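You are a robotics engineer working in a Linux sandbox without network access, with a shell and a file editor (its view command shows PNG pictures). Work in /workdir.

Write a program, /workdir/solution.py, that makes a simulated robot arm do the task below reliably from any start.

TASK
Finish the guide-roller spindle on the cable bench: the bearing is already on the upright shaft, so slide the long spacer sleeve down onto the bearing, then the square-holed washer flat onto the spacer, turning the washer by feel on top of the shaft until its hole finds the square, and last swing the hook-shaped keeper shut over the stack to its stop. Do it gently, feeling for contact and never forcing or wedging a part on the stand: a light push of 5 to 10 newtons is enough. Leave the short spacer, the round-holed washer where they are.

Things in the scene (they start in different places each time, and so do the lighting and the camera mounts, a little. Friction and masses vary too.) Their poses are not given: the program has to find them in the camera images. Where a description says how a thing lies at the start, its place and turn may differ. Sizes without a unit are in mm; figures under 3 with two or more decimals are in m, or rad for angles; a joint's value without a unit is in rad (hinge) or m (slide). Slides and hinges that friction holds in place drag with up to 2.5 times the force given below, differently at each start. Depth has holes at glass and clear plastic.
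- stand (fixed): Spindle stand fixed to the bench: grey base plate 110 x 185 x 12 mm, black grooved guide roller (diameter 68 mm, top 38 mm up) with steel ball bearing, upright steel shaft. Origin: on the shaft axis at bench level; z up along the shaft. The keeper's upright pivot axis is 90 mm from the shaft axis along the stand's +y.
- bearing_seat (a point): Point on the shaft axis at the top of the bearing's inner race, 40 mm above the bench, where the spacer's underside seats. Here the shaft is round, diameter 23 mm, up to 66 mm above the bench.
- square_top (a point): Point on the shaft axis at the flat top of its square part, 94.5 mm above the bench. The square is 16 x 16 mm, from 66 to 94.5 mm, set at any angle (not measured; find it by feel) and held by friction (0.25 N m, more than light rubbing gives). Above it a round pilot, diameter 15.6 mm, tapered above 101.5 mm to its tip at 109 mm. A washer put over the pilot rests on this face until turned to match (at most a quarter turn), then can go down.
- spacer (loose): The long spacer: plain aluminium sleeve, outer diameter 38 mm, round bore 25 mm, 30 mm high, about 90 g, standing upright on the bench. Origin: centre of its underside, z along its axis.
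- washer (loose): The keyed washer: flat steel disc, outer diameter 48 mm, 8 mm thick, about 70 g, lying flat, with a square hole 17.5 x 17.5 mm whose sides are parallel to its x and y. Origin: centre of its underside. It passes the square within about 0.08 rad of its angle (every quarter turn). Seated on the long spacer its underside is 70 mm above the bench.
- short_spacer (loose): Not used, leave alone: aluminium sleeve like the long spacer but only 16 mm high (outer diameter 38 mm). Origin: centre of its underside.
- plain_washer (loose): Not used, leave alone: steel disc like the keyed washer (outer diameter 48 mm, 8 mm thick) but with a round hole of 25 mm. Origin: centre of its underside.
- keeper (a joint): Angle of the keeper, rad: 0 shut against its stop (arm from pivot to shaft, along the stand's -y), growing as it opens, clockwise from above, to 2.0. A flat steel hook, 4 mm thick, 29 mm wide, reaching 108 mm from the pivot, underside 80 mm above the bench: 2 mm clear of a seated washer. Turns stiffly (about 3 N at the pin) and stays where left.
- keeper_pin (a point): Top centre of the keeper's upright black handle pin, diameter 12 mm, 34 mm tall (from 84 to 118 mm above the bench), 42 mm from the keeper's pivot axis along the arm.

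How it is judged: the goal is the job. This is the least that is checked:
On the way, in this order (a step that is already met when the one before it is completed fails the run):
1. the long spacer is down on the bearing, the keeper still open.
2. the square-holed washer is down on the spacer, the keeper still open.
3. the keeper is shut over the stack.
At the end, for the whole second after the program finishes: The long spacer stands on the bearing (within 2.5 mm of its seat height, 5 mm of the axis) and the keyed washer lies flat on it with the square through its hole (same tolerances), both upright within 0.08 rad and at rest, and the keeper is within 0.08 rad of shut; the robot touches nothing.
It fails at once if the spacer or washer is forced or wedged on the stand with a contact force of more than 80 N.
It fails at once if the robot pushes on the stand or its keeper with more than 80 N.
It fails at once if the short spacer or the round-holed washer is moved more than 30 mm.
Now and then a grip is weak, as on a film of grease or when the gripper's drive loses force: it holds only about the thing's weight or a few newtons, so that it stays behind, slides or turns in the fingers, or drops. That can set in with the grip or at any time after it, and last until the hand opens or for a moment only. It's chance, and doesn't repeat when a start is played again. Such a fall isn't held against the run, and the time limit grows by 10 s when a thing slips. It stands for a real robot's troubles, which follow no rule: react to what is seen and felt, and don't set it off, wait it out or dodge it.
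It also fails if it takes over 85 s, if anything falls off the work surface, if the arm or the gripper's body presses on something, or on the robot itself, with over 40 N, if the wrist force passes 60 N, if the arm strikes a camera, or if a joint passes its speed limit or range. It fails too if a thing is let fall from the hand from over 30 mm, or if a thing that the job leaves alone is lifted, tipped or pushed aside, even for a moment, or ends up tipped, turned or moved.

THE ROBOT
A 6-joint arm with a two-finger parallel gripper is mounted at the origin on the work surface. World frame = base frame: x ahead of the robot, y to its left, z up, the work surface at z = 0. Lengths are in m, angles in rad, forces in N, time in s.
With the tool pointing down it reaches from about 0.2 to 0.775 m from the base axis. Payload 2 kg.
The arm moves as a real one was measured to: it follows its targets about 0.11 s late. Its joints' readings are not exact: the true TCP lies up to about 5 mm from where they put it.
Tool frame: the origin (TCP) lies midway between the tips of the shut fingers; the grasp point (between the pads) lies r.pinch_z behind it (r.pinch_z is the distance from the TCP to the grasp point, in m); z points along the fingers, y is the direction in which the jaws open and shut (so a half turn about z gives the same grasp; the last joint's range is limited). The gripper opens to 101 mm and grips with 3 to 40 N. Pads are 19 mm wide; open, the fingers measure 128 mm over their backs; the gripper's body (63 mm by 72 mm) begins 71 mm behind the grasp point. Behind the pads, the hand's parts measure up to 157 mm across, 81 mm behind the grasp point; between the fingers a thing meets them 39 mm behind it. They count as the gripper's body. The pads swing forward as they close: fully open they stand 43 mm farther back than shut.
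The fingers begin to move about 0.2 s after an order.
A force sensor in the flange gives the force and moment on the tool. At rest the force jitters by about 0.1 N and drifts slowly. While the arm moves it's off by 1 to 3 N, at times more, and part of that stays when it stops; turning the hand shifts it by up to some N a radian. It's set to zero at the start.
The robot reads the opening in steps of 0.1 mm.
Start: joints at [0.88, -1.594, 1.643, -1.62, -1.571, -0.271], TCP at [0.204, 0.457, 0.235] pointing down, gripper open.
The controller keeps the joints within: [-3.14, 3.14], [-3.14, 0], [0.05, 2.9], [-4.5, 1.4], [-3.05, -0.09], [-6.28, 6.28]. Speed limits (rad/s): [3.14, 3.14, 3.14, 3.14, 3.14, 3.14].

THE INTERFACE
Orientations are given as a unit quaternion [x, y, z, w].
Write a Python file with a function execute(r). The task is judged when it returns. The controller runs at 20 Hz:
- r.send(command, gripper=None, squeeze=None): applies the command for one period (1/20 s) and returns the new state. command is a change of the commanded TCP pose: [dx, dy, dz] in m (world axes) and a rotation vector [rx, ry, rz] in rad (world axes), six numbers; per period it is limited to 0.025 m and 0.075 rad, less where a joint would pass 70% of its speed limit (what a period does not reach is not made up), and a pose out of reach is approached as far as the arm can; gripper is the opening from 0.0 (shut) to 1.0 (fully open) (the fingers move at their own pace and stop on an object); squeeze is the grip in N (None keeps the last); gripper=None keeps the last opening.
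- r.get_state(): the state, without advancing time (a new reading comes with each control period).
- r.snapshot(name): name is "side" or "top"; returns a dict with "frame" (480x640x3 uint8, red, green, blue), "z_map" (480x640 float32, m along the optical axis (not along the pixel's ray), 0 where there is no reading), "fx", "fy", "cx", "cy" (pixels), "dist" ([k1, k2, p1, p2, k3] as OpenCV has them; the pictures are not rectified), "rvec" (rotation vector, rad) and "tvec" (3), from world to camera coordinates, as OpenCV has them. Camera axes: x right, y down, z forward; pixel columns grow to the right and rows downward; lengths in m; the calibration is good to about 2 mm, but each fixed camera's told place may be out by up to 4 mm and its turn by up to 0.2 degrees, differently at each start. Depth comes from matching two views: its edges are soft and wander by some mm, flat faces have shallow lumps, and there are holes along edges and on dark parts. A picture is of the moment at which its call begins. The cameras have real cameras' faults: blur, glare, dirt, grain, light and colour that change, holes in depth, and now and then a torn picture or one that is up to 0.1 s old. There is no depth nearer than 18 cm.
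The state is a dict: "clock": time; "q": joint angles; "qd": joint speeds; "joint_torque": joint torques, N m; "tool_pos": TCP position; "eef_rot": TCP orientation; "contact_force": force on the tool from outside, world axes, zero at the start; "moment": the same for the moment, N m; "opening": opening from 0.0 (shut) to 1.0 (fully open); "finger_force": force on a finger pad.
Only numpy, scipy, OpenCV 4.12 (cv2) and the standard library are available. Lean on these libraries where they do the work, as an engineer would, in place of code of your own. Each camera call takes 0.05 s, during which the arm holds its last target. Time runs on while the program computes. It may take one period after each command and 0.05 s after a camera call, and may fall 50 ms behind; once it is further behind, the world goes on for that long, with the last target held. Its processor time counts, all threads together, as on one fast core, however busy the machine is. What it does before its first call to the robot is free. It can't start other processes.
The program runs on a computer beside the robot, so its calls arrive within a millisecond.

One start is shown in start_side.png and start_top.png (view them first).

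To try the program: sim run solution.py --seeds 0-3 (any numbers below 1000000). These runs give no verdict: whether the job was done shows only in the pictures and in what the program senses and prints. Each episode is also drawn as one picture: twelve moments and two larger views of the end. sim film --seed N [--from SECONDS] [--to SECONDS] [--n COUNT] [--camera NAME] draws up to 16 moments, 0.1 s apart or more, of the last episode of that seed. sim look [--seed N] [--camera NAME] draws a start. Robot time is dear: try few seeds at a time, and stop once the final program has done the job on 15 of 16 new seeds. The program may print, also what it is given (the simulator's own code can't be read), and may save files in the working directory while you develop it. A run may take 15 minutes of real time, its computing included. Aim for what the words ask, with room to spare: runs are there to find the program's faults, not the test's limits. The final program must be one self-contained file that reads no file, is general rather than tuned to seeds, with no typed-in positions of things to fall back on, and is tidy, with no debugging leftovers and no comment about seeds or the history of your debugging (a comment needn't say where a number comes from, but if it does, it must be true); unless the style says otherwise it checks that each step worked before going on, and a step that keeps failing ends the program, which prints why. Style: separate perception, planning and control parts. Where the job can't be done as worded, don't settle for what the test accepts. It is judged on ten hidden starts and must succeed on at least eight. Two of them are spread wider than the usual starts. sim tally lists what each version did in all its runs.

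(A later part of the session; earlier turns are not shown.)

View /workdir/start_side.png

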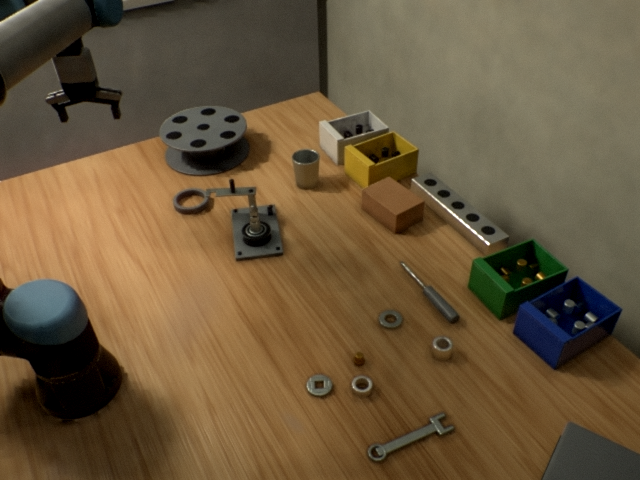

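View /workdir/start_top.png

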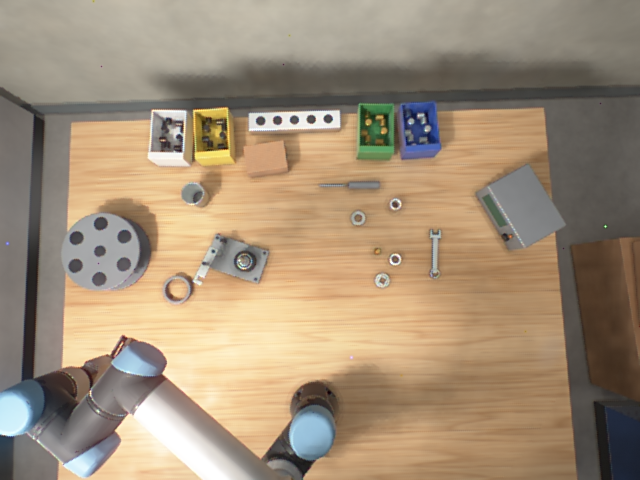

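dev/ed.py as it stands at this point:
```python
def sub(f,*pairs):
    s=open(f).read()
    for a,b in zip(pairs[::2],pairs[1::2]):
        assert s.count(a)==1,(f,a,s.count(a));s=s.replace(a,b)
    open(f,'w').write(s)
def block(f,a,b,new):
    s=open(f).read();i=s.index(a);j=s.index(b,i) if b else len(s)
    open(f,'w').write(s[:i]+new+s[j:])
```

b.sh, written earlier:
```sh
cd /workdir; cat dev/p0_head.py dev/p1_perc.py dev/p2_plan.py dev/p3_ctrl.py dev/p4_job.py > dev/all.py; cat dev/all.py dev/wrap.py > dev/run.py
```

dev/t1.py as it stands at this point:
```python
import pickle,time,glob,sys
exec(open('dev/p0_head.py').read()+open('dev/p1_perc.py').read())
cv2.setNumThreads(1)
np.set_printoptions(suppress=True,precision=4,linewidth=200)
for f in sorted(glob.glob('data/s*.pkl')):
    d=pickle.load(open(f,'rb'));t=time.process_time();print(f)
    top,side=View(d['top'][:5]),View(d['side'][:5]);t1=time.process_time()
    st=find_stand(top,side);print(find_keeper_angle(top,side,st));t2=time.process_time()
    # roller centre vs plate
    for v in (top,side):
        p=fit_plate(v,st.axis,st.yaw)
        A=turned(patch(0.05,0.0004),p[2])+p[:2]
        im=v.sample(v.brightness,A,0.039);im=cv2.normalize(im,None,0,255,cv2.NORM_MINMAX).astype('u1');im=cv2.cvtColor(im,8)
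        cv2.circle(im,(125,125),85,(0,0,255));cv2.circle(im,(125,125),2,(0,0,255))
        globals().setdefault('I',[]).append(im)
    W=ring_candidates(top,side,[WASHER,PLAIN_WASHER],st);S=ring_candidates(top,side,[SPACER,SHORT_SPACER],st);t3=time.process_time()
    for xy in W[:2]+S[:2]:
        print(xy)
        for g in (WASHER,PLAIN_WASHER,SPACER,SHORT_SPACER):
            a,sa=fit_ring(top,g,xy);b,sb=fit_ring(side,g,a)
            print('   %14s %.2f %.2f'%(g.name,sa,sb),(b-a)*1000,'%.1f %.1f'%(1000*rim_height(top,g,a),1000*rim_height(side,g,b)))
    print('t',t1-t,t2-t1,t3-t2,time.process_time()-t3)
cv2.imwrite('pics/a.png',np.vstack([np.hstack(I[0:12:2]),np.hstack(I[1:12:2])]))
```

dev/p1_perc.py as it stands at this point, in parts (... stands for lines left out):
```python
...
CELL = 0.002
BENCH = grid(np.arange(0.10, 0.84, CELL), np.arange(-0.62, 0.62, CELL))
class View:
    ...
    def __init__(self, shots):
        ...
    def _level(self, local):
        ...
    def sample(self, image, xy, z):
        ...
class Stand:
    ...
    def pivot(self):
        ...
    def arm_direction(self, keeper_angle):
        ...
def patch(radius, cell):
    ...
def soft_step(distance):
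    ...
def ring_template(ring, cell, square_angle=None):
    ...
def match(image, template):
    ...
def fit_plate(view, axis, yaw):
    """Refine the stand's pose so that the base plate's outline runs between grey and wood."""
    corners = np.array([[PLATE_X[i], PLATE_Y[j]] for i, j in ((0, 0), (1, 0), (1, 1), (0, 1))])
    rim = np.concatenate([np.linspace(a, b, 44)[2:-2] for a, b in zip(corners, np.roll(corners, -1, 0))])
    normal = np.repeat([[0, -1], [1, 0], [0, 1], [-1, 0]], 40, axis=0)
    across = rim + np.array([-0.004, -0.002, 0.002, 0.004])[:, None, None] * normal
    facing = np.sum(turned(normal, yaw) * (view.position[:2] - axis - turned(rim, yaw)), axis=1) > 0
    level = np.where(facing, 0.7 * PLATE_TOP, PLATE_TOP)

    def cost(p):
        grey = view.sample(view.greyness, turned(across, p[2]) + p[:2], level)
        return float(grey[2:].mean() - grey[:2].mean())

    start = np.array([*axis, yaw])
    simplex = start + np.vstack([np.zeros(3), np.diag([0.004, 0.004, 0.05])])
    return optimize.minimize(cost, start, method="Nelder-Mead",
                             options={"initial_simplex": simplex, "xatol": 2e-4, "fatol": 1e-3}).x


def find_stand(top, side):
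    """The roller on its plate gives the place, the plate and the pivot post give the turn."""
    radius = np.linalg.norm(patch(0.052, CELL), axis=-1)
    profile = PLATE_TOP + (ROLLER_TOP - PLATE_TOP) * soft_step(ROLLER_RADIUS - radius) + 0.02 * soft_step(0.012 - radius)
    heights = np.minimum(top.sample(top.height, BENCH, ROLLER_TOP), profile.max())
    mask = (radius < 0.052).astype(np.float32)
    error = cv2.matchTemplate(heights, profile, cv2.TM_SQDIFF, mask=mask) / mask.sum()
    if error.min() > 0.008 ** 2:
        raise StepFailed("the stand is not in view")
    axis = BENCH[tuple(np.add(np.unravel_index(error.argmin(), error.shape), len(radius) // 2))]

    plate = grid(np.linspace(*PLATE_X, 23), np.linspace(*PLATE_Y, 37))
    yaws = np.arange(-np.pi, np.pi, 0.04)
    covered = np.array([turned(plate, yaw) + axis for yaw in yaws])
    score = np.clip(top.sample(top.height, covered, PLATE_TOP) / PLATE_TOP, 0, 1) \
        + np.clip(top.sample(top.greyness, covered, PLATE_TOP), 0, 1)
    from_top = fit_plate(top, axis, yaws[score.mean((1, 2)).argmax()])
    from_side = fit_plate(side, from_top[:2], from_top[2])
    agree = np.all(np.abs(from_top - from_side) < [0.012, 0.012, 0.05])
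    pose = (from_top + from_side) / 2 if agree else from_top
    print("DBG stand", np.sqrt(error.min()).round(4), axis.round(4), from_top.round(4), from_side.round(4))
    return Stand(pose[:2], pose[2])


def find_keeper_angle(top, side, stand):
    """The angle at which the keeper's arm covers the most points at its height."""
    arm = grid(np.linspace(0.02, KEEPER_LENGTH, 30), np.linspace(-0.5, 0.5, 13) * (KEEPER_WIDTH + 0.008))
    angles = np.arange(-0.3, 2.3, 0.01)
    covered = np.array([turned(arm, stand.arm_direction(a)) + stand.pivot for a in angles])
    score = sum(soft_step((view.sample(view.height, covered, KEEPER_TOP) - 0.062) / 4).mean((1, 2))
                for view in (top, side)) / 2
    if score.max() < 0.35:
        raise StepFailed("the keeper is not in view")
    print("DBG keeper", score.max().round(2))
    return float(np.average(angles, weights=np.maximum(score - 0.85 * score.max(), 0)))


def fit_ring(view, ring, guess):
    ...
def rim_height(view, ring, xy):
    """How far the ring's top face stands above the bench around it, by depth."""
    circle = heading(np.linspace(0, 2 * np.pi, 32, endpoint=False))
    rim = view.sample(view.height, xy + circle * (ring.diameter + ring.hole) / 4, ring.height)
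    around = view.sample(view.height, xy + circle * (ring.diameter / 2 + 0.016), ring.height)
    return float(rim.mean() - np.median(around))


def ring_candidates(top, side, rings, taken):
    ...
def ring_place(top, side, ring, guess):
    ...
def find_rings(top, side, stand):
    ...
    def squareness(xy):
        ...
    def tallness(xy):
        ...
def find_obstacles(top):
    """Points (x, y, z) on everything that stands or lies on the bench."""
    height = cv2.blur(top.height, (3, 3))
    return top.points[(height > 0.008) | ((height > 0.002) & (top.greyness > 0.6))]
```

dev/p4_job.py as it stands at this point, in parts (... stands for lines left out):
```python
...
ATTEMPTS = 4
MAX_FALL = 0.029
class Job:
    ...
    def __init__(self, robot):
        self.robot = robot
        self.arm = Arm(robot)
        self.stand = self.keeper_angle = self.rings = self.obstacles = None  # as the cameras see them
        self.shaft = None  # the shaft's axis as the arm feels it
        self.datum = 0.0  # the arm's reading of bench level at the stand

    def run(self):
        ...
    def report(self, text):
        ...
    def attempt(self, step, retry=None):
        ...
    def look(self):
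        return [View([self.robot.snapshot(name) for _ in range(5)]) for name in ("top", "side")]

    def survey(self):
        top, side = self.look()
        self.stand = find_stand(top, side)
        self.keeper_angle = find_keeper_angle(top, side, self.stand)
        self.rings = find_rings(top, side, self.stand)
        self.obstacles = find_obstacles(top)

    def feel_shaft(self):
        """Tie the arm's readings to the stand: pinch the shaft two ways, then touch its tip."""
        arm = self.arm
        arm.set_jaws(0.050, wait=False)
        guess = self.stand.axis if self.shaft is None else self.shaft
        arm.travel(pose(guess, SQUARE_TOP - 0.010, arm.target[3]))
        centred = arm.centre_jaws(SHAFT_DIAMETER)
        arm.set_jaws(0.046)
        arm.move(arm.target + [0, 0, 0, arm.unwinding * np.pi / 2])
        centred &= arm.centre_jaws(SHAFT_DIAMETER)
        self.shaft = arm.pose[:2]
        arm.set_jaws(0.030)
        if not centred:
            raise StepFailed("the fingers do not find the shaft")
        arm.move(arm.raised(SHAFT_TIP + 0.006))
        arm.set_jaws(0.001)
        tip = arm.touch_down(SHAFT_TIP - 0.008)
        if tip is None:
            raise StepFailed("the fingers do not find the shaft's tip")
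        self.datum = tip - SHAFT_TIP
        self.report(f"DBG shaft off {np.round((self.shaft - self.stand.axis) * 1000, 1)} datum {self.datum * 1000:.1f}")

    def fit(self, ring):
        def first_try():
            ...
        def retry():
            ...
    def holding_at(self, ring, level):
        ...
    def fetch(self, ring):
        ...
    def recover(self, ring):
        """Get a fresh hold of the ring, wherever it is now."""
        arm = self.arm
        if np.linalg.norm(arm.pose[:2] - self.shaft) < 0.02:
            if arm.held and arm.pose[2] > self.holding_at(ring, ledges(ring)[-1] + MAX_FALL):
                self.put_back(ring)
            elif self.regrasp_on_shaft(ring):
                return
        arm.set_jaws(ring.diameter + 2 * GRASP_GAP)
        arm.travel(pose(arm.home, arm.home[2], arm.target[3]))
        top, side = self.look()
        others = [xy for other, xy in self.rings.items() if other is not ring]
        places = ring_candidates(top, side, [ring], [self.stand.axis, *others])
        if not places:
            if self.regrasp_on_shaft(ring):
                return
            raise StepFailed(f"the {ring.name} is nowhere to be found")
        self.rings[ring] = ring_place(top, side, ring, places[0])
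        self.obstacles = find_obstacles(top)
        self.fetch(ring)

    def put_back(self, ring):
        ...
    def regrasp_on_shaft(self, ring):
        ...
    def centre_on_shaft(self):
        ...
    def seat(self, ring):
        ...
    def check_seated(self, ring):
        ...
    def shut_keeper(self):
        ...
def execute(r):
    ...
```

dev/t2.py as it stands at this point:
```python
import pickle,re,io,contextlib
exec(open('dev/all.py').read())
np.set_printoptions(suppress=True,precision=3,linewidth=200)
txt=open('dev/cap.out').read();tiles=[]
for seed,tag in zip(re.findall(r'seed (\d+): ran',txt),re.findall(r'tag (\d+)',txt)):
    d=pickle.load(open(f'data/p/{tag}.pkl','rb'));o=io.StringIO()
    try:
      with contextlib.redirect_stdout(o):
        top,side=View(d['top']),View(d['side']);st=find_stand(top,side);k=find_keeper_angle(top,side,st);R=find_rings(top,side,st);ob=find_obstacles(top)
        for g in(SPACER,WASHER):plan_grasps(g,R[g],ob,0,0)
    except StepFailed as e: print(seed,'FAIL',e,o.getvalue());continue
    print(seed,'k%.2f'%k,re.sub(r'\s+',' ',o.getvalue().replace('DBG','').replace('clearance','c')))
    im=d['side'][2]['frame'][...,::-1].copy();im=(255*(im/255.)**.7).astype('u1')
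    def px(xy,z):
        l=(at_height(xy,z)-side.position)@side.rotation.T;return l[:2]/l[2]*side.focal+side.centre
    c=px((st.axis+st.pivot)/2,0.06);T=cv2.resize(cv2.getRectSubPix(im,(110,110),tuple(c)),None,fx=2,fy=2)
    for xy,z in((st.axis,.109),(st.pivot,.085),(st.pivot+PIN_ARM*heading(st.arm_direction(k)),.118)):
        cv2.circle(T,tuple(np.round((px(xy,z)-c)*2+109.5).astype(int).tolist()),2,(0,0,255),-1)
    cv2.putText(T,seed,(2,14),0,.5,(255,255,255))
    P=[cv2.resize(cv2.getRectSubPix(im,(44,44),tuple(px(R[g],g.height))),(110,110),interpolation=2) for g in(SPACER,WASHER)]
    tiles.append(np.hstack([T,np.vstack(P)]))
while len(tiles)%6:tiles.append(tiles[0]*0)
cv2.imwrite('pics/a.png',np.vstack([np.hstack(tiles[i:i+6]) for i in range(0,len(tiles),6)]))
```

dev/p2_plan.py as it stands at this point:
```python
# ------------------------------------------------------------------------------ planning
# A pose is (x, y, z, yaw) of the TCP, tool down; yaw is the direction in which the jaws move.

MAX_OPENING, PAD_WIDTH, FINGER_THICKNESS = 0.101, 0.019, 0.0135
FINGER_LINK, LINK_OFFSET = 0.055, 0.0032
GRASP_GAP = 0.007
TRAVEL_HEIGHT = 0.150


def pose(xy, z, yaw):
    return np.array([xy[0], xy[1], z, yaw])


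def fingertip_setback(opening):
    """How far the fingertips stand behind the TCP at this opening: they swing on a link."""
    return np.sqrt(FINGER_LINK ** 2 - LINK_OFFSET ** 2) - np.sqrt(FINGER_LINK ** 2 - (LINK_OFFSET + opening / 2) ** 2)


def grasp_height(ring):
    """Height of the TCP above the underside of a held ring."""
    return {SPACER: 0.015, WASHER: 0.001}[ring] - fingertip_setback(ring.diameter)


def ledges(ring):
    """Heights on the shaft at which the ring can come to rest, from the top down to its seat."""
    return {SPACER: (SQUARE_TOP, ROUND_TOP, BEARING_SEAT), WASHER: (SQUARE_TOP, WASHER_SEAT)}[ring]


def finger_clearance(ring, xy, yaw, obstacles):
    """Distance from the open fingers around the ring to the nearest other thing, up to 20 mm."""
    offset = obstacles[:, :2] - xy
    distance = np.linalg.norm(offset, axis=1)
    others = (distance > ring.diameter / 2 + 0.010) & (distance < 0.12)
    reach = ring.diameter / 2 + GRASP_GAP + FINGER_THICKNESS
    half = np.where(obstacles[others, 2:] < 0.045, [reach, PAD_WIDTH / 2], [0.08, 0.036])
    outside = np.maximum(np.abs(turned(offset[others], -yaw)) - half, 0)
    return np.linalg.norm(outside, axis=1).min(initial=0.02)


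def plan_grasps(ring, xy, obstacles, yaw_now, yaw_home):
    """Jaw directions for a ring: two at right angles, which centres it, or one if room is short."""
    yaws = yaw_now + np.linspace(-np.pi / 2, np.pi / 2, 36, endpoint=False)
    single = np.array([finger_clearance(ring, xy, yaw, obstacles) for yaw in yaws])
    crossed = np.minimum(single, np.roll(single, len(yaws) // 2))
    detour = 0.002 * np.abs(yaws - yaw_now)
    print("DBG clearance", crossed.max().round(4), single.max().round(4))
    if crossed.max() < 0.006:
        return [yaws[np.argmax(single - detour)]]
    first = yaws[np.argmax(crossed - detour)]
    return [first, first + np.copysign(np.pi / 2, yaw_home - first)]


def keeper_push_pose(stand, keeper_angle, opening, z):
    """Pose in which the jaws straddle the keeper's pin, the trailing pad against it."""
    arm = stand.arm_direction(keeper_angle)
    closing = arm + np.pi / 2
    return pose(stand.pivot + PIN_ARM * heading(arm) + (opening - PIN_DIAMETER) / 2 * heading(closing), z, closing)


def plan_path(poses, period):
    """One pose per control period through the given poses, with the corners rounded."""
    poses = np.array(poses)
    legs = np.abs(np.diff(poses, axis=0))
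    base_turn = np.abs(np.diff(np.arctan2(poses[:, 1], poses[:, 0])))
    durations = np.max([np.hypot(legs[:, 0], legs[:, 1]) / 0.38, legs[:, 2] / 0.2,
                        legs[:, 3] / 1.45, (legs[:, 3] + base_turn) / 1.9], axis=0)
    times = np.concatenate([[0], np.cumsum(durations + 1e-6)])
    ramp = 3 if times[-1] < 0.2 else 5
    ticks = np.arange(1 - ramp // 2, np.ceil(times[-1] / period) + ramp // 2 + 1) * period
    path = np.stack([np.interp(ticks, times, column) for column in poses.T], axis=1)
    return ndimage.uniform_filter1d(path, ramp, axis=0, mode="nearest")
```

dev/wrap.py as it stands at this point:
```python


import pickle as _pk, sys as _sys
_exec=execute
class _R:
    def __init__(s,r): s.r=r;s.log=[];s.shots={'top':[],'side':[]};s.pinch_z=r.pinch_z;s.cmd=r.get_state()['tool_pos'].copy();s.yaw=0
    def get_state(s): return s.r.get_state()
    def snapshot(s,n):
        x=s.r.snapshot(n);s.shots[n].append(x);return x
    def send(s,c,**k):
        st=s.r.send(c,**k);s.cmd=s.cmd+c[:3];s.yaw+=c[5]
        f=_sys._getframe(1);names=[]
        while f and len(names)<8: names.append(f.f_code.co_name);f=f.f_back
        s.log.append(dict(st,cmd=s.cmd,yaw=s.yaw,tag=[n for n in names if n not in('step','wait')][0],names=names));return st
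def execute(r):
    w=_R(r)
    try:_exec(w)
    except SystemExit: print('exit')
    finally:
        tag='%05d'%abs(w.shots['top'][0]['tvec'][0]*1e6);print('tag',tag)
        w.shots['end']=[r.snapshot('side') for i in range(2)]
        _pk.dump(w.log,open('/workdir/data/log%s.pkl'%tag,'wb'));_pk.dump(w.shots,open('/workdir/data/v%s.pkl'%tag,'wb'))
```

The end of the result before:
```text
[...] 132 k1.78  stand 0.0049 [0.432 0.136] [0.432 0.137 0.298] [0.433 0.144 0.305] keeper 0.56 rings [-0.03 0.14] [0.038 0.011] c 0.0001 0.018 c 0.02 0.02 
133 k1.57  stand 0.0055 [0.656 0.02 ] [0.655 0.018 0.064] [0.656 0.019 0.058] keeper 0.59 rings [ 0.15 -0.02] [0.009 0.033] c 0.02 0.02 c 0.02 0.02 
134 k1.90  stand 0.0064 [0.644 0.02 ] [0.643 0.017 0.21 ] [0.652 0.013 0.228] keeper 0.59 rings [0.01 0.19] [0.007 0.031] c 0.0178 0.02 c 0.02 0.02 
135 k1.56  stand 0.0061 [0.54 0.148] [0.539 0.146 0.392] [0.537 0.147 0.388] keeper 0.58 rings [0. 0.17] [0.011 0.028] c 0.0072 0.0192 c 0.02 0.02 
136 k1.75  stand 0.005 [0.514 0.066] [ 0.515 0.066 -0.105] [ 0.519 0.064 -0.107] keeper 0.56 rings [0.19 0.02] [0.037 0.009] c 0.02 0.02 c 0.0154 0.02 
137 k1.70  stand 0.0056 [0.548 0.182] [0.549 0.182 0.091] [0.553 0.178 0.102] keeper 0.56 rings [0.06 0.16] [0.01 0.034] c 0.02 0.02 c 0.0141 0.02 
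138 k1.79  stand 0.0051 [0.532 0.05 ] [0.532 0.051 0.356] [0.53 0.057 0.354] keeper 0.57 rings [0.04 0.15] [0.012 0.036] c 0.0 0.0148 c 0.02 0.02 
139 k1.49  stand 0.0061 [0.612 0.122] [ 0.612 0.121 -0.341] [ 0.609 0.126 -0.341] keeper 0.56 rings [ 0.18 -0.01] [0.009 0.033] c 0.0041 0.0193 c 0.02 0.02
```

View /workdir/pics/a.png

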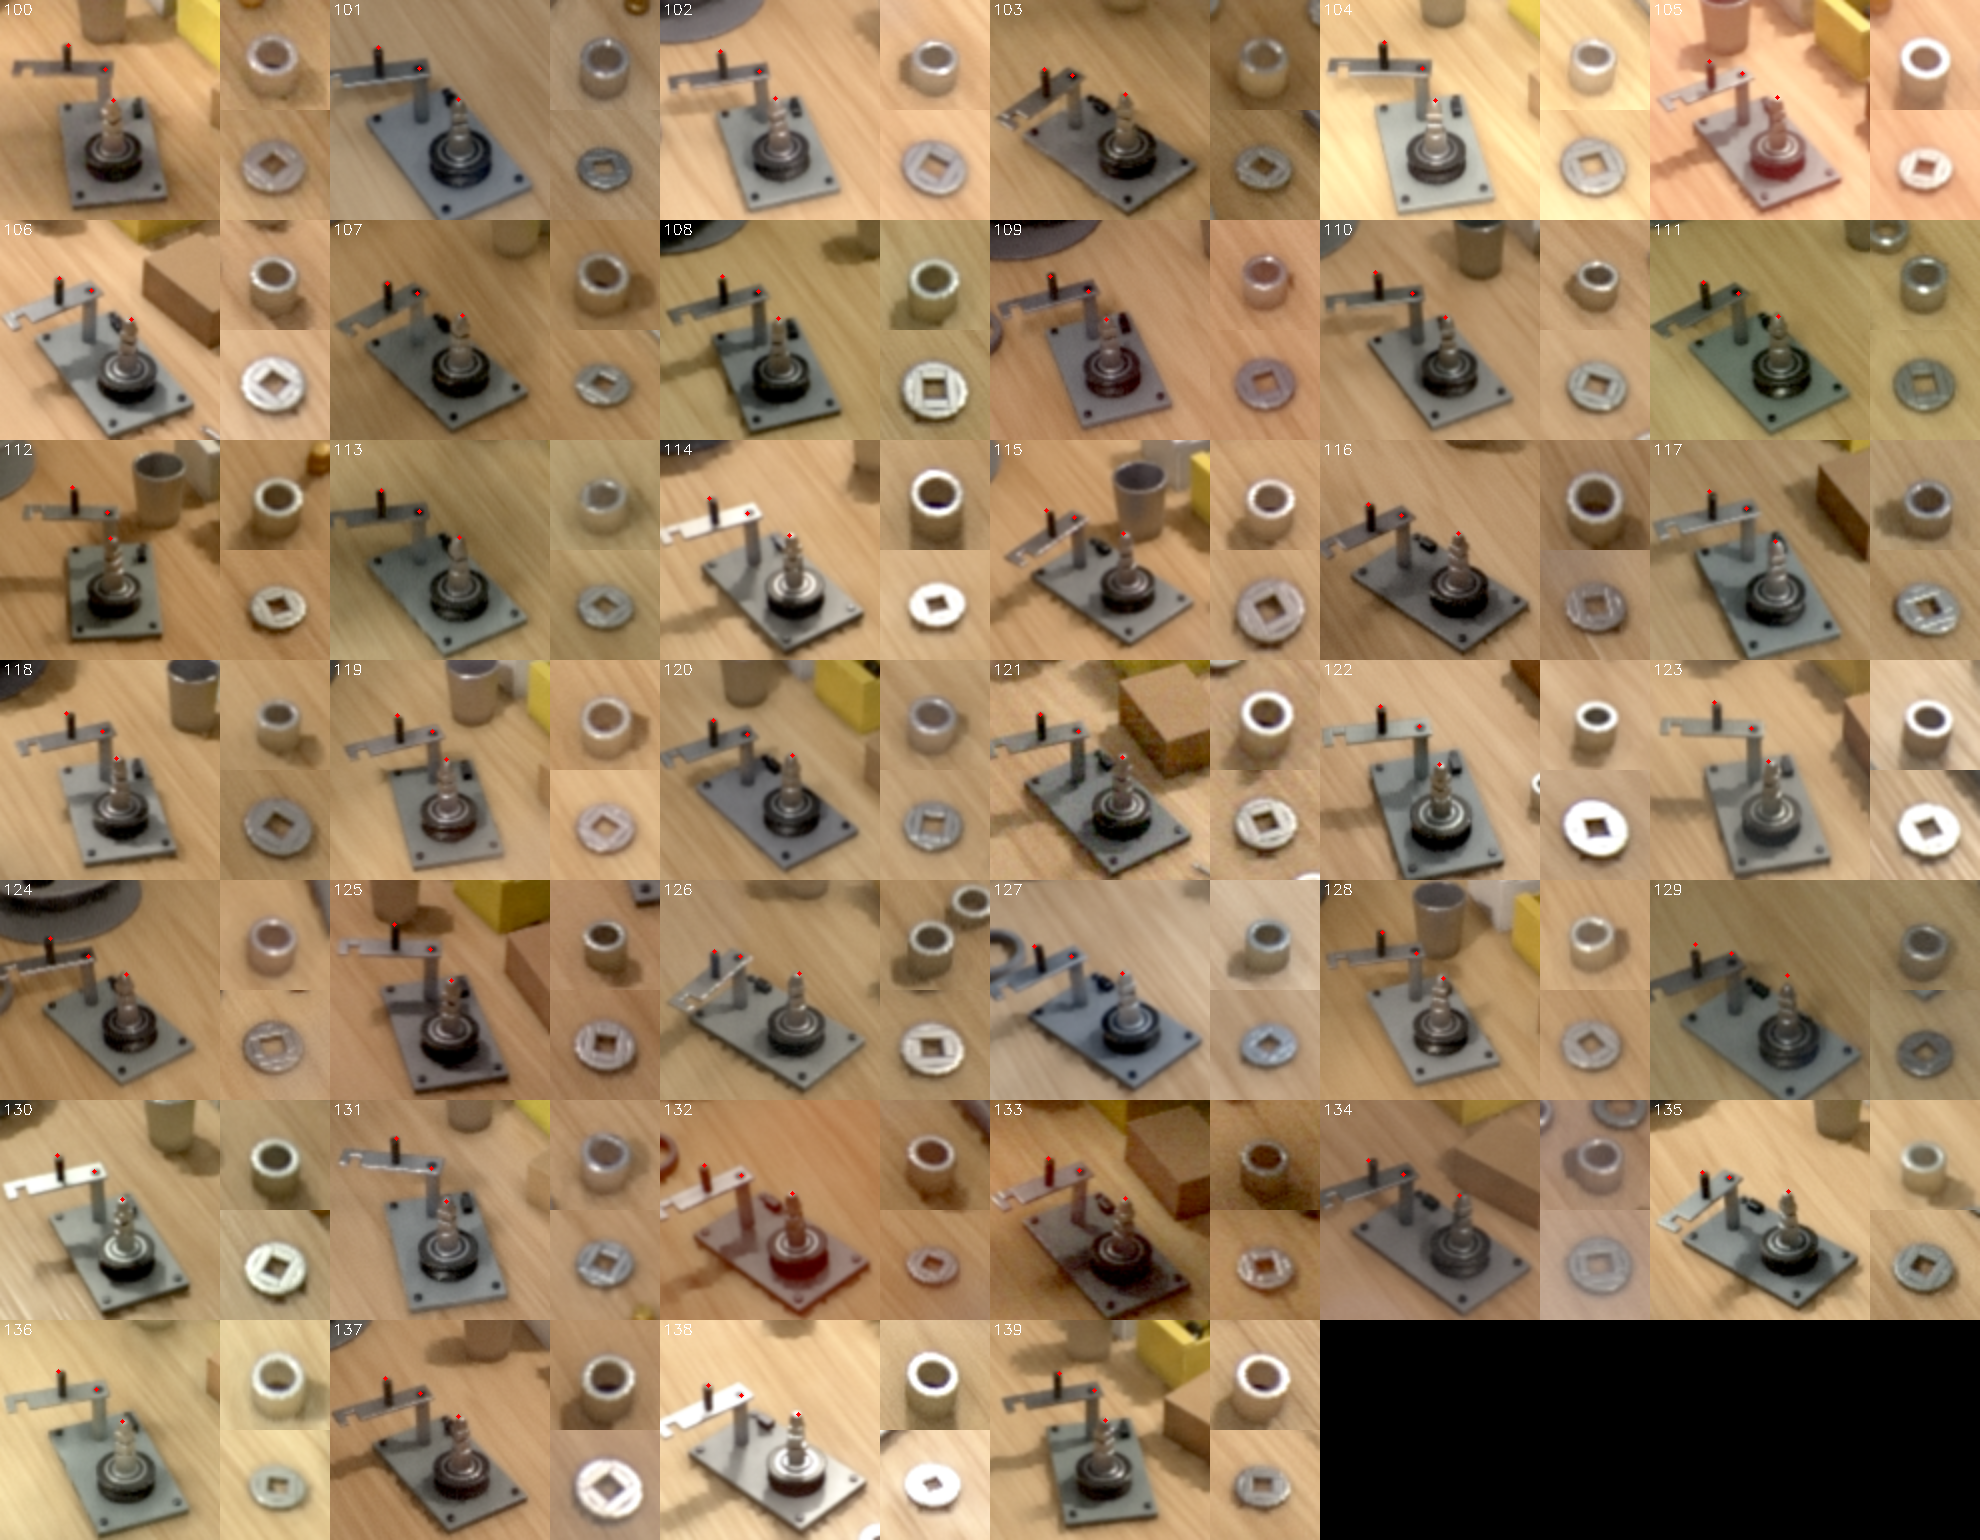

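```bash
cd /workdir/dev; python3 - <<'E'
from ed import *
f='p1_perc.py'
block(f,'    from_top = fit_plate','def find_keeper_angle','''    x, y, yaw = fit_plate(top, axis, yaws[score.mean((1, 2)).argmax()])
    return Stand(np.array([x, y]), yaw)


def register(view, stand):
    """Shift a camera so that it sees the stand where the top camera does."""
    shift = stand.axis - fit_plate(view, stand.axis, stand.yaw)[:2]
    print("DBG shift", (shift * 1000).round(1))
    view.position[:2] += shift


''')
sub(f,'def find_stand(top, side):','def find_stand(top):','the plate and the pivot post give the turn','the plate gives the turn',
'    start = np.array([*axis, yaw])\n','    start = min((np.array([*xy, yaw]) for xy in axis + patch(0.016, 0.004).reshape(-1, 2)), key=cost)\n')
sub('p4_job.py','''        return [View([self.robot.snapshot(name) for _ in range(5)]) for name in ("top", "side")]
''','''        top, side = (View([self.robot.snapshot(name) for _ in range(5)]) for name in ("top", "side"))
        self.stand = self.stand or find_stand(top)
        register(side, self.stand)
        self.obstacles = find_obstacles(top)
        return top, side
''','        self.stand = find_stand(top, side)\n','',
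'self.stand)\n        self.obstacles = find_obstacles(top)\n\n    def feel','self.stand)\n\n    def feel',
'places[0])\n        self.obstacles = find_obstacles(top)\n','places[0])\n')
sub('t2.py','st=find_stand(top,side);','st=find_stand(top);register(side,st);',
"        for g in(SPACER,WASHER):plan","        print('d',(1000*(fit_ring(side,WASHER,R[WASHER])[0]-fit_ring(top,WASHER,R[WASHER])[0])).round(1))\n        for g in(SPACER,WASHER):plan")
block('t2.py',"    im=d['side']",'while len',"""    A=patch(0.08,0.0005)+R[SPACER];T=np.dstack([top.sample(d['top'][2]['frame'][...,c].copy(),A,0.02) for c in(2,1,0)])
    for p in ob[np.abs(ob[:,:2]-R[SPACER]).max(1)<0.08]:
        q=(p[:2]-R[SPACER])/0.0005+160;cv2.circle(T,(int(q[1]),int(q[0])),1,(255,0,0) if p[2]>.008 else (0,0,255),-1)
    cv2.circle(T,(160,160),58,(0,0,0));cv2.putText(T,seed,(2,14),0,.5,(0,0,0))
    if int(seed) in (100,107,113,114,116,124,129,131,132,135,138,139):tiles.append(T)
""")
E
cd ..; sh dev/b.sh; python3 dev/t2.py
```

View /workdir/pics/a.png

```text
100 k1.80  shift [ 3.2 -3.4] keeper 0.53 rings [0.01 0.21] [0.009 0.037] d [ 1.6 -1.6] c 0.01 0.02 c 0.02 0.02 
101 k2.02  shift [1.9 6.3] keeper 0.59 rings [0. 0.17] [0.012 0.04 ] d [-2.4 1.6] c 0.0069 0.02 c 0.02 0.02 
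102 k1.75  shift [0.9 6.3] keeper 0.59 rings [0.01 0.16] [0.012 0.033] d [-1.6 3.2] c 0.0027 0.0183 c 0.02 0.02 
103 k1.50  shift [3.6 1.7] keeper 0.59 rings [ 0.16 -0.01] [0.012 0.034] d [0. 0.] c 0.02 0.02 c 0.02 0.02 
104 k1.90  shift [3.4 1.2] keeper 0.54 rings [ 0.15 -0.05] [0.01 0.036] d [0. 2.4] c 0.02 0.02 c 0.0193 0.02 
105 k1.59  shift [1.9 1.5] keeper 0.57 rings [0.17 0.02] [0.011 0.024] d [ 0. -3.2] c 0.02 0.02 c 0.02 0.02 
106 k1.52  shift [ 2.8 -2.4] keeper 0.59 rings [0.01 0.17] [0.015 0.033] d [3.2 1.6] c 0.02 0.02 c 0.02 0.02 
107 k1.51  shift [ 0.6 -6.3] keeper 0.58 rings [0.19 0.01] [0.009 0.035] d [-1.6 -1.6] c 0.0068 0.0194 c 0.02 0.02 
108 k1.48  shift [3.6 4.1] keeper 0.53 rings [0.18 0.04] [0.037 0.01 ] d [0. 0.] c 0.02 0.02 c 0.02 0.02 
109 k1.58  shift [-2.5 -5.8] keeper 0.53 rings [ 0.13 -0.02] [0.012 0.033] d [ 0. -1.6] c 0.02 0.02 c 0.02 0.02 
110 k1.99  shift [-6.5 5.5] keeper 0.51 rings [0.15 0.01] [0.013 0.034] d [-2.4 3.2] c 0.02 0.02 c 0.02 0.02 
111 k1.58  shift [-0.3 -0.9] keeper 0.59 rings [ 0.18 -0.03] [0.029 0.012] d [0. 1.6] c 0.02 0.02 c 0.02 0.02 
112 k1.77  shift [-4.8 3. ] keeper 0.51 rings [0.16 0.02] [0.013 0.035] d [-0.8 -1.6] c 0.02 0.02 c 0.02 0.02 
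113 k2.03  shift [ 2.5 -0.1] keeper 0.53 rings [0.02 0.16] [0.011 0.032] d [1.6 0. ] c 0.0111 0.02 c 0.02 0.02 
114 k1.83  shift [-5.9 -0.4] keeper 0.56 rings [0.18 0.01] [0.01 0.035] d [-1.6 0. ] c 0.0026 0.0185 c 0.02 0.02 
115 k1.54  shift [-3.8 5.6] keeper 0.56 rings [0.16 0.03] [0.037 0.009] d [ 0. -2.4] c 0.02 0.02 c 0.02 0.02 
116 k1.77  shift [-1.5 -0.9] keeper 0.57 rings [-0.03 0.15] [0.034 0.007] d [-1.6 -0.8] c 0.0106 0.0195 c 0.02 0.02 
117 k1.66  shift [-1.6 9.7] keeper 0.52 rings [0.03 0.13] [0.012 0.039] d [0. 3.2] c 0.0019 0.0175 c 0.02 0.02 
118 k1.55  shift [-5.6 0. ] keeper 0.57 rings [0.16 0.01] [0.009 0.033] d [-1.6 -3.2] c 0.02 0.02 c 0.02 0.02 
119 k1.48  shift [2. 5.9] keeper 0.54 rings [ 0.16 -0.01] [0.036 0.013] d [0.8 3.2] c 0.02 0.02 c 0.02 0.02 
120 k1.77  shift [ 4.4 -1.1] keeper 0.59 rings [ 0.15 -0. ] [0.014 0.037] d [1.6 1.6] c 0.02 0.02 c 0.02 0.02 
121 k1.87  shift [-3.8 -6.7] keeper 0.56 rings [0.16 0.01] [0.031 0.011] d [ 1.6 -1.6] c 0.02 0.02 c 0.02 0.02 
122 k1.73  shift [0. 3.] keeper 0.51 rings [0.03 0.2 ] [0.009 0.035] d [-1.6 1.6] c 0.02 0.02 c 0.02 0.02 
123 k1.92  shift [-3.4 5.9] keeper 0.55 rings [0.17 0.04] [0.012 0.032] d [-1.6 -0.8] c 0.0041 0.0187 c 0.0167 0.02 
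124 k2.02  shift [ 3. -2.2] keeper 0.53 rings [-0.01 0.16] [0.008 0.04 ] d [ 1.6 -3.2] c 0.02 0.02 c 0.02 0.02 
125 k1.87  shift [-1.8 -3.4] keeper 0.59 rings [0.16 0.02] [0.008 0.025] d [-1.6 -1.6] c 0.02 0.02 c 0.02 0.02 
126 k1.55  shift [5.7 2.4] keeper 0.57 rings [0.17 0.03] [0.011 0.027] d [0. 0.8] c 0.0176 0.02 c 0.02 0.02 
127 k1.80  shift [-7.6 3.3] keeper 0.55 rings [0.05 0.18] [0.01 0.031] d [-1.6 0.8] c 0.02 0.02 c 0.02 0.02 
128 k1.85  shift [ 4.9 -5.8] keeper 0.51 rings [0.01 0.15] [0.01 0.04] d [-0.8 -1.6] c 0.02 0.02 c 0.02 0.02 
129 k1.93  shift [ 6.6 14.1] keeper 0.53 rings [0.04 0.19] [0.012 0.035] d [0. 0.] c 0.005 0.0192 c 0.02 0.02 
130 k1.74  shift [-1. 0.9] keeper 0.54 rings [0.04 0.16] [0.01 0.027] d [-1.6 -1.6] c 0.02 0.02 c 0.02 0.02 
131 k2.08  shift [-2.7 -3.7] keeper 0.53 rings [0.17 0.01] [0.011 0.038] d [-0.8 1.6] c 0.0104 0.0197 c 0.02 0.02 
132 k1.77  shift [-0.8 -7.8] keeper 0.57 rings [-0.03 0.14] [0.032 0.011] d [-3.2 -3.2] c 0.0067 0.0199 c 0.02 0.02 
133 k1.57  shift [-1.2 -1.3] keeper 0.6 rings [ 0.15 -0.02] [0.009 0.032] d [-3.2 -3.2] c 0.02 0.02 c 0.02 0.02 
134 k1.88  shift [-8.9 4.2] keeper 0.6 rings [0.01 0.19] [0.008 0.029] d [-3.2 0. ] c 0.02 0.02 c 0.02 0.02 
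135 k1.56  shift [ 1.7 -1.3] keeper 0.58 rings [0.01 0.18] [0.011 0.029] d [-1.6 -1.6] c 0.0099 0.0181 c 0.02 0.02 
136 k1.75  shift [-4.4 2. ] keeper 0.56 rings [0.19 0.02] [0.037 0.009] d [-1.6 -1.6] c 0.02 0.02 c 0.0177 0.02 
137 k1.70  shift [-3.5 4.1] keeper 0.56 rings [0.06 0.16] [0.01 0.039] d [0. 0.] c 0.02 0.02 c 0.0153 0.02 
138 k1.77  shift [ 2.1 -6.8] keeper 0.57 rings [0.15 0.04] [0.011 0.039] d [ 0. -2.4] c 0.0107 0.0176 c 0.02 0.02 
139 k1.49  shift [ 3. -4.7] keeper 0.56 rings [ 0.18 -0.01] [0.008 0.031] d [-0.8 -3.2] c 0.02 0.02 c 0.02 0.02
```

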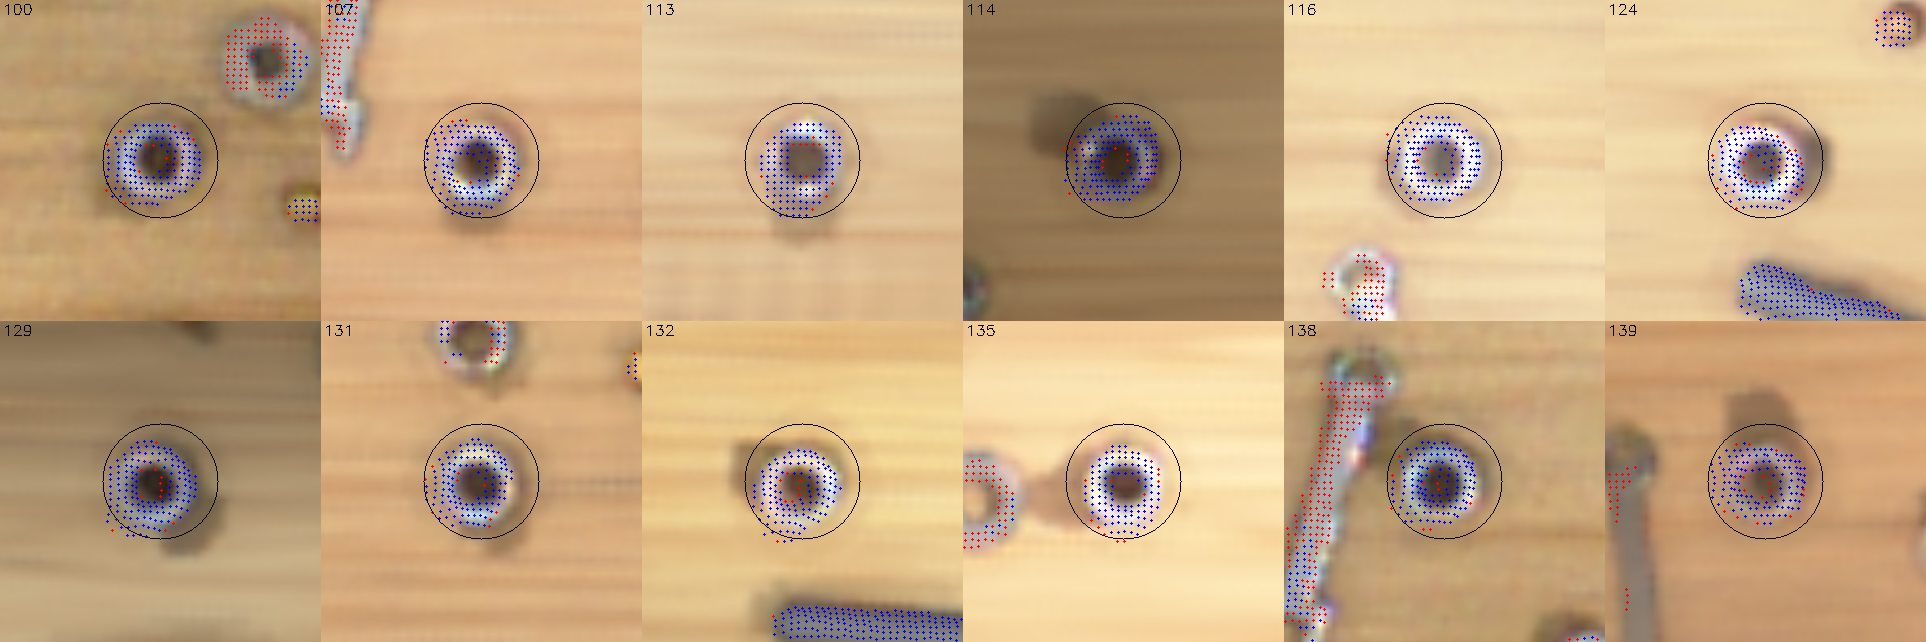

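```bash
cd /workdir/dev; python3 - <<'E'
from ed import *
sub('p1_perc.py','''    return top.points[(height > 0.008) | ((height > 0.002) & (top.greyness > 0.6))]''',
'''    metal = cv2.morphologyEx(cv2.blur(top.greyness, (3, 3)).clip(0), cv2.MORPH_TOPHAT, np.ones((21, 21))) > 0.35
    return top.points[(height > 0.008) | metal]''',
'''top camera does."""''','''top camera does. Returns the shift."""''','    view.position[:2] += shift\n','    view.position[:2] += shift\n    return shift\n')
sub('p2_plan.py','ring.diameter / 2 + 0.010','ring.diameter / 2 + 0.016')
f='p4_job.py'
sub(f,'        register(side, self.stand)\n','''        shift = register(side, self.stand)
        if self.shaft is None:
            self.shaft = self.stand.axis - shift / 2
''',"# the shaft's axis as the arm feels it","# the shaft's axis in the arm's readings: first seen, then felt")
block(f,'        guess = self.stand.axis if','        arm.move(arm.raised(SHAFT_TIP','''        arm.travel(pose(self.shaft, SQUARE_TOP - 0.010, arm.target[3]))
        for pinch in range(4):
            if pinch:
                arm.set_jaws(0.046)
                arm.move(arm.target + [0, 0, 0, arm.unwinding * np.pi / 2])
            if not arm.centre_jaws(SHAFT_DIAMETER):
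                arm.set_jaws(0.050)
                raise StepFailed("the fingers do not find the shaft")
            correction, self.shaft = np.linalg.norm(arm.pose[:2] - self.shaft), arm.pose[:2]
            if pinch and correction < PAD_WIDTH / 4:  # else the pinch before was on the pads' edges
                break
        arm.set_jaws(0.030)
''')
sub('wrap.py','''        st=s.r.send(c,**k);''','''        k=_inject(s,c,k)
        st=s.r.send(c,**k);''','class _R:','''def _inject(s,c,k): return k
class _R:''')
E
cat > inj.py <<'E'

_done={}
def _inject(s,c,k):
    if not s.log: return k
    L=s.log[-1];w=L['opening']*101
    for key,v in list(_done.items()):
        if v>0:
            _done[key]-=1
            if v==1 and 'gripper' not in k and L['tag']!='set_jaws': return dict(k,gripper=0.0)
    key=int(w>42)
    if key not in _done and L['finger_force']>8 and _when(s,L,c,key):
        _done[key]=2;print('inject',key,L['clock'],L['tool_pos'].round(3));return dict(k,gripper=(w+3.5)/101)
    return k
E
cd ..; sh dev/b.sh; python3 dev/t2.py | awk '{print $1,$(NF-4),$(NF-3),$(NF-1),$NF}' | grep -v "0.02 0.02 0.02 0.02" | tr '\n' ';'; echo
(cat dev/run.py dev/inj.py; echo "def _when(s,L,c,key): return 'travel' in L['names'] and c[1]>0.012") > dev/run2.py; sim run dev/run2.py --seeds 8-11 | grep -v "DBG \(keeper\|rings\|clear\|shift\)"
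```

```text
104 0.02 0.02 0.0176 0.02;111 0.0185 0.02 0.02 0.02;119 0.02 0.02 0.0159 0.02;123 0.0197 0.02 0.0167 0.02;126 0.0079 0.02 0.02 0.02;134 0.0187 0.02 0.02 0.02;136 0.02 0.02 0.0177 0.02;137 0.02 0.02 0.0141 0.02;138 0.0112 0.02 0.02 0.02;
seed 8: stopped at 75.68 s: the program stopped with an error, or used up its computing time (75.68 s, 0.53 s of it while the program computed)
  peaks (forces smoothed over 0.04 s; joint_speed as a share of its limit): {'wrist_N': 8.42, 'joint_speed': 0.54}
  printed:
    Traceback (most recent call last):
      File "/workdir/dev/run2.py", line 843, in execute
        _pk.dump(w.log,open('/workdir/data/log%s.pkl'%tag,'wb'));_pk.dump(w.shots,open('/workdir/data/v%s.pkl'%tag,'wb'))
                                                                 ~~~~~~~~^^^^^^^^^^^^^^^^^^^^^^^^^^^^^^^^^^^^^^^^^^^^^^^^
    OSError: [Errno 27] File too large
     12.1 s: DBG shaft off [-3.2  3.1] datum -2.7
     15.2 s: DBG bench 0.4
    inject 0 18.9167 [ 0.463 -0.079  0.135]
     19.2 s: the long spacer slipped out of the fingers; trying again
     26.0 s: DBG bench 0.4
     37.2 s: DBG ended at 40.6 xy [ 0.1 -0. ]
     39.0 s: the long spacer is seated, its top +0.0 mm from nominal
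     42.8 s: DBG bench -0.1
    inject 1 46.8167 [ 0.596 -0.228  0.137]
     47.1 s: the keyed washer slipped out of the fingers; trying again
     54.7 s: DBG bench 0.2
     62.4 s: DBG stopped at 95.0 xy [ 0.1 -0.1]
     67.2 s: DBG ended at 70.6 xy [-0.1 -0. ]
     69.1 s: the keyed washer is seated, its top +0.0 mm from nominal
     75.6 s: the keeper is shut, its stop felt at -0.007 rad DBG 6.6 7.0
    tag 71491
seed 9: stopped at 51.28 s: the program stopped with an error, or used up its computing time (51.28 s, 0.33 s of it while the program computed)
  peaks (forces smoothed over 0.04 s; joint_speed as a share of its limit): {'wrist_N': 8.17, 'joint_speed': 0.46}
  printed:
    Traceback (most recent call last):
      File "/workdir/dev/run2.py", line 843, in execute
        _pk.dump(w.log,open('/workdir/data/log%s.pkl'%tag,'wb'));_pk.dump(w.shots,open('/workdir/data/v%s.pkl'%tag,'wb'))
                                                                 ~~~~~~~~^^^^^^^^^^^^^^^^^^^^^^^^^^^^^^^^^^^^^^^^^^^^^^^^
    OSError: [Errno 27] File too large
     11.6 s: DBG shaft off [-5.3 -1.3] datum -3.0
     15.1 s: DBG bench 0.0
    inject 0 18.925 [ 0.611 -0.195  0.135]
     19.3 s: the long spacer slipped out of the fingers; trying again
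     27.5 s: the long spacer is nowhere to be found; trying again
     39.3 s: the long spacer is nowhere to be found; trying again
     51.2 s: giving up: the long spacer is nowhere to be found
    tag 31406
seed 10: stopped at 75.43 s: the program stopped with an error, or used up its computing time (75.43 s, 0.48 s of it while the program computed)
  peaks (forces smoothed over 0.04 s; joint_speed as a share of its limit): {'wrist_N': 11.59, 'joint_speed': 0.46}
  printed:
    Traceback (most recent call last):
      File "/workdir/dev/run2.py", line 843, in execute
        _pk.dump(w.log,open('/workdir/data/log%s.pkl'%tag,'wb'));_pk.dump(w.shots,open('/workdir/data/v%s.pkl'%tag,'wb'))
                                                                 ~~~~~~~~^^^^^^^^^^^^^^^^^^^^^^^^^^^^^^^^^^^^^^^^^^^^^^^^
    OSError: [Errno 27] File too large
     11.3 s: DBG shaft off [-3.5  4.6] datum -2.9
     14.4 s: DBG bench 0.3
    inject 0 18.2333 [ 0.531 -0.032  0.135]
     18.5 s: the long spacer slipped out of the fingers; trying again
     25.1 s: DBG bench 0.4
     36.4 s: DBG ended at 40.5 xy [ 0.1 -0. ]
     38.2 s: the long spacer is seated, its top +0.1 mm from nominal
     42.0 s: DBG bench 0.2
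    inject 1 45.975 [ 0.578 -0.182  0.137]
     46.2 s: the keyed washer slipped out of the fingers; trying again
     53.5 s: DBG bench 0.4
     61.2 s: DBG stopped at 95.1 xy [ 0.1 -0. ]
     66.3 s: DBG ended at 70.7 xy [-0.1 -0. ]
     68.2 s: the keyed washer is seated, its top +0.1 mm from nominal
     75.3 s: the keeper is shut, its stop felt at -0.017 rad DBG 9.1 9.3
    tag 68426
seed 11: stopped at 51.73 s: the program stopped with an error, or used up its computing time (51.73 s, 0.33 s of it while the program computed)
  peaks (forces smoothed over 0.04 s; joint_speed as a share of its limit): {'wrist_N': 7.97, 'joint_speed': 0.46}
  printed:
    Traceback (most recent call last):
      File "/workdir/dev/run2.py", line 843, in execute
        _pk.dump(w.log,open('/workdir/data/log%s.pkl'%tag,'wb'));_pk.dump(w.shots,open('/workdir/data/v%s.pkl'%tag,'wb'))
                                                                 ~~~~~~~~^^^^^^^^^^^^^^^^^^^^^^^^^^^^^^^^^^^^^^^^^^^^^^^^
    OSError: [Errno 27] File too large
     11.8 s: DBG shaft off [-2.4 -0.2] datum -2.9
     15.6 s: DBG bench 0.1
    inject 0 19.375 [ 0.611 -0.317  0.135]
     19.6 s: the long spacer slipped out of the fingers; trying again
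     28.0 s: the long spacer is nowhere to be found; trying again
     39.8 s: the long spacer is nowhere to be found; trying again
     51.6 s: giving up: the long spacer is nowhere to be found
    tag 25480
seed 8 drawn, picture: /workdir/pics/film_59_8.png
seed 9 drawn, picture: /workdir/pics/film_59_9.png
seed 10 drawn, picture: /workdir/pics/film_59_10.png
seed 11 drawn, picture: /workdir/pics/film_59_11.png
4 run
```

View /workdir/pics/film_59_9.png

View /workdir/pics/film_59_11.png

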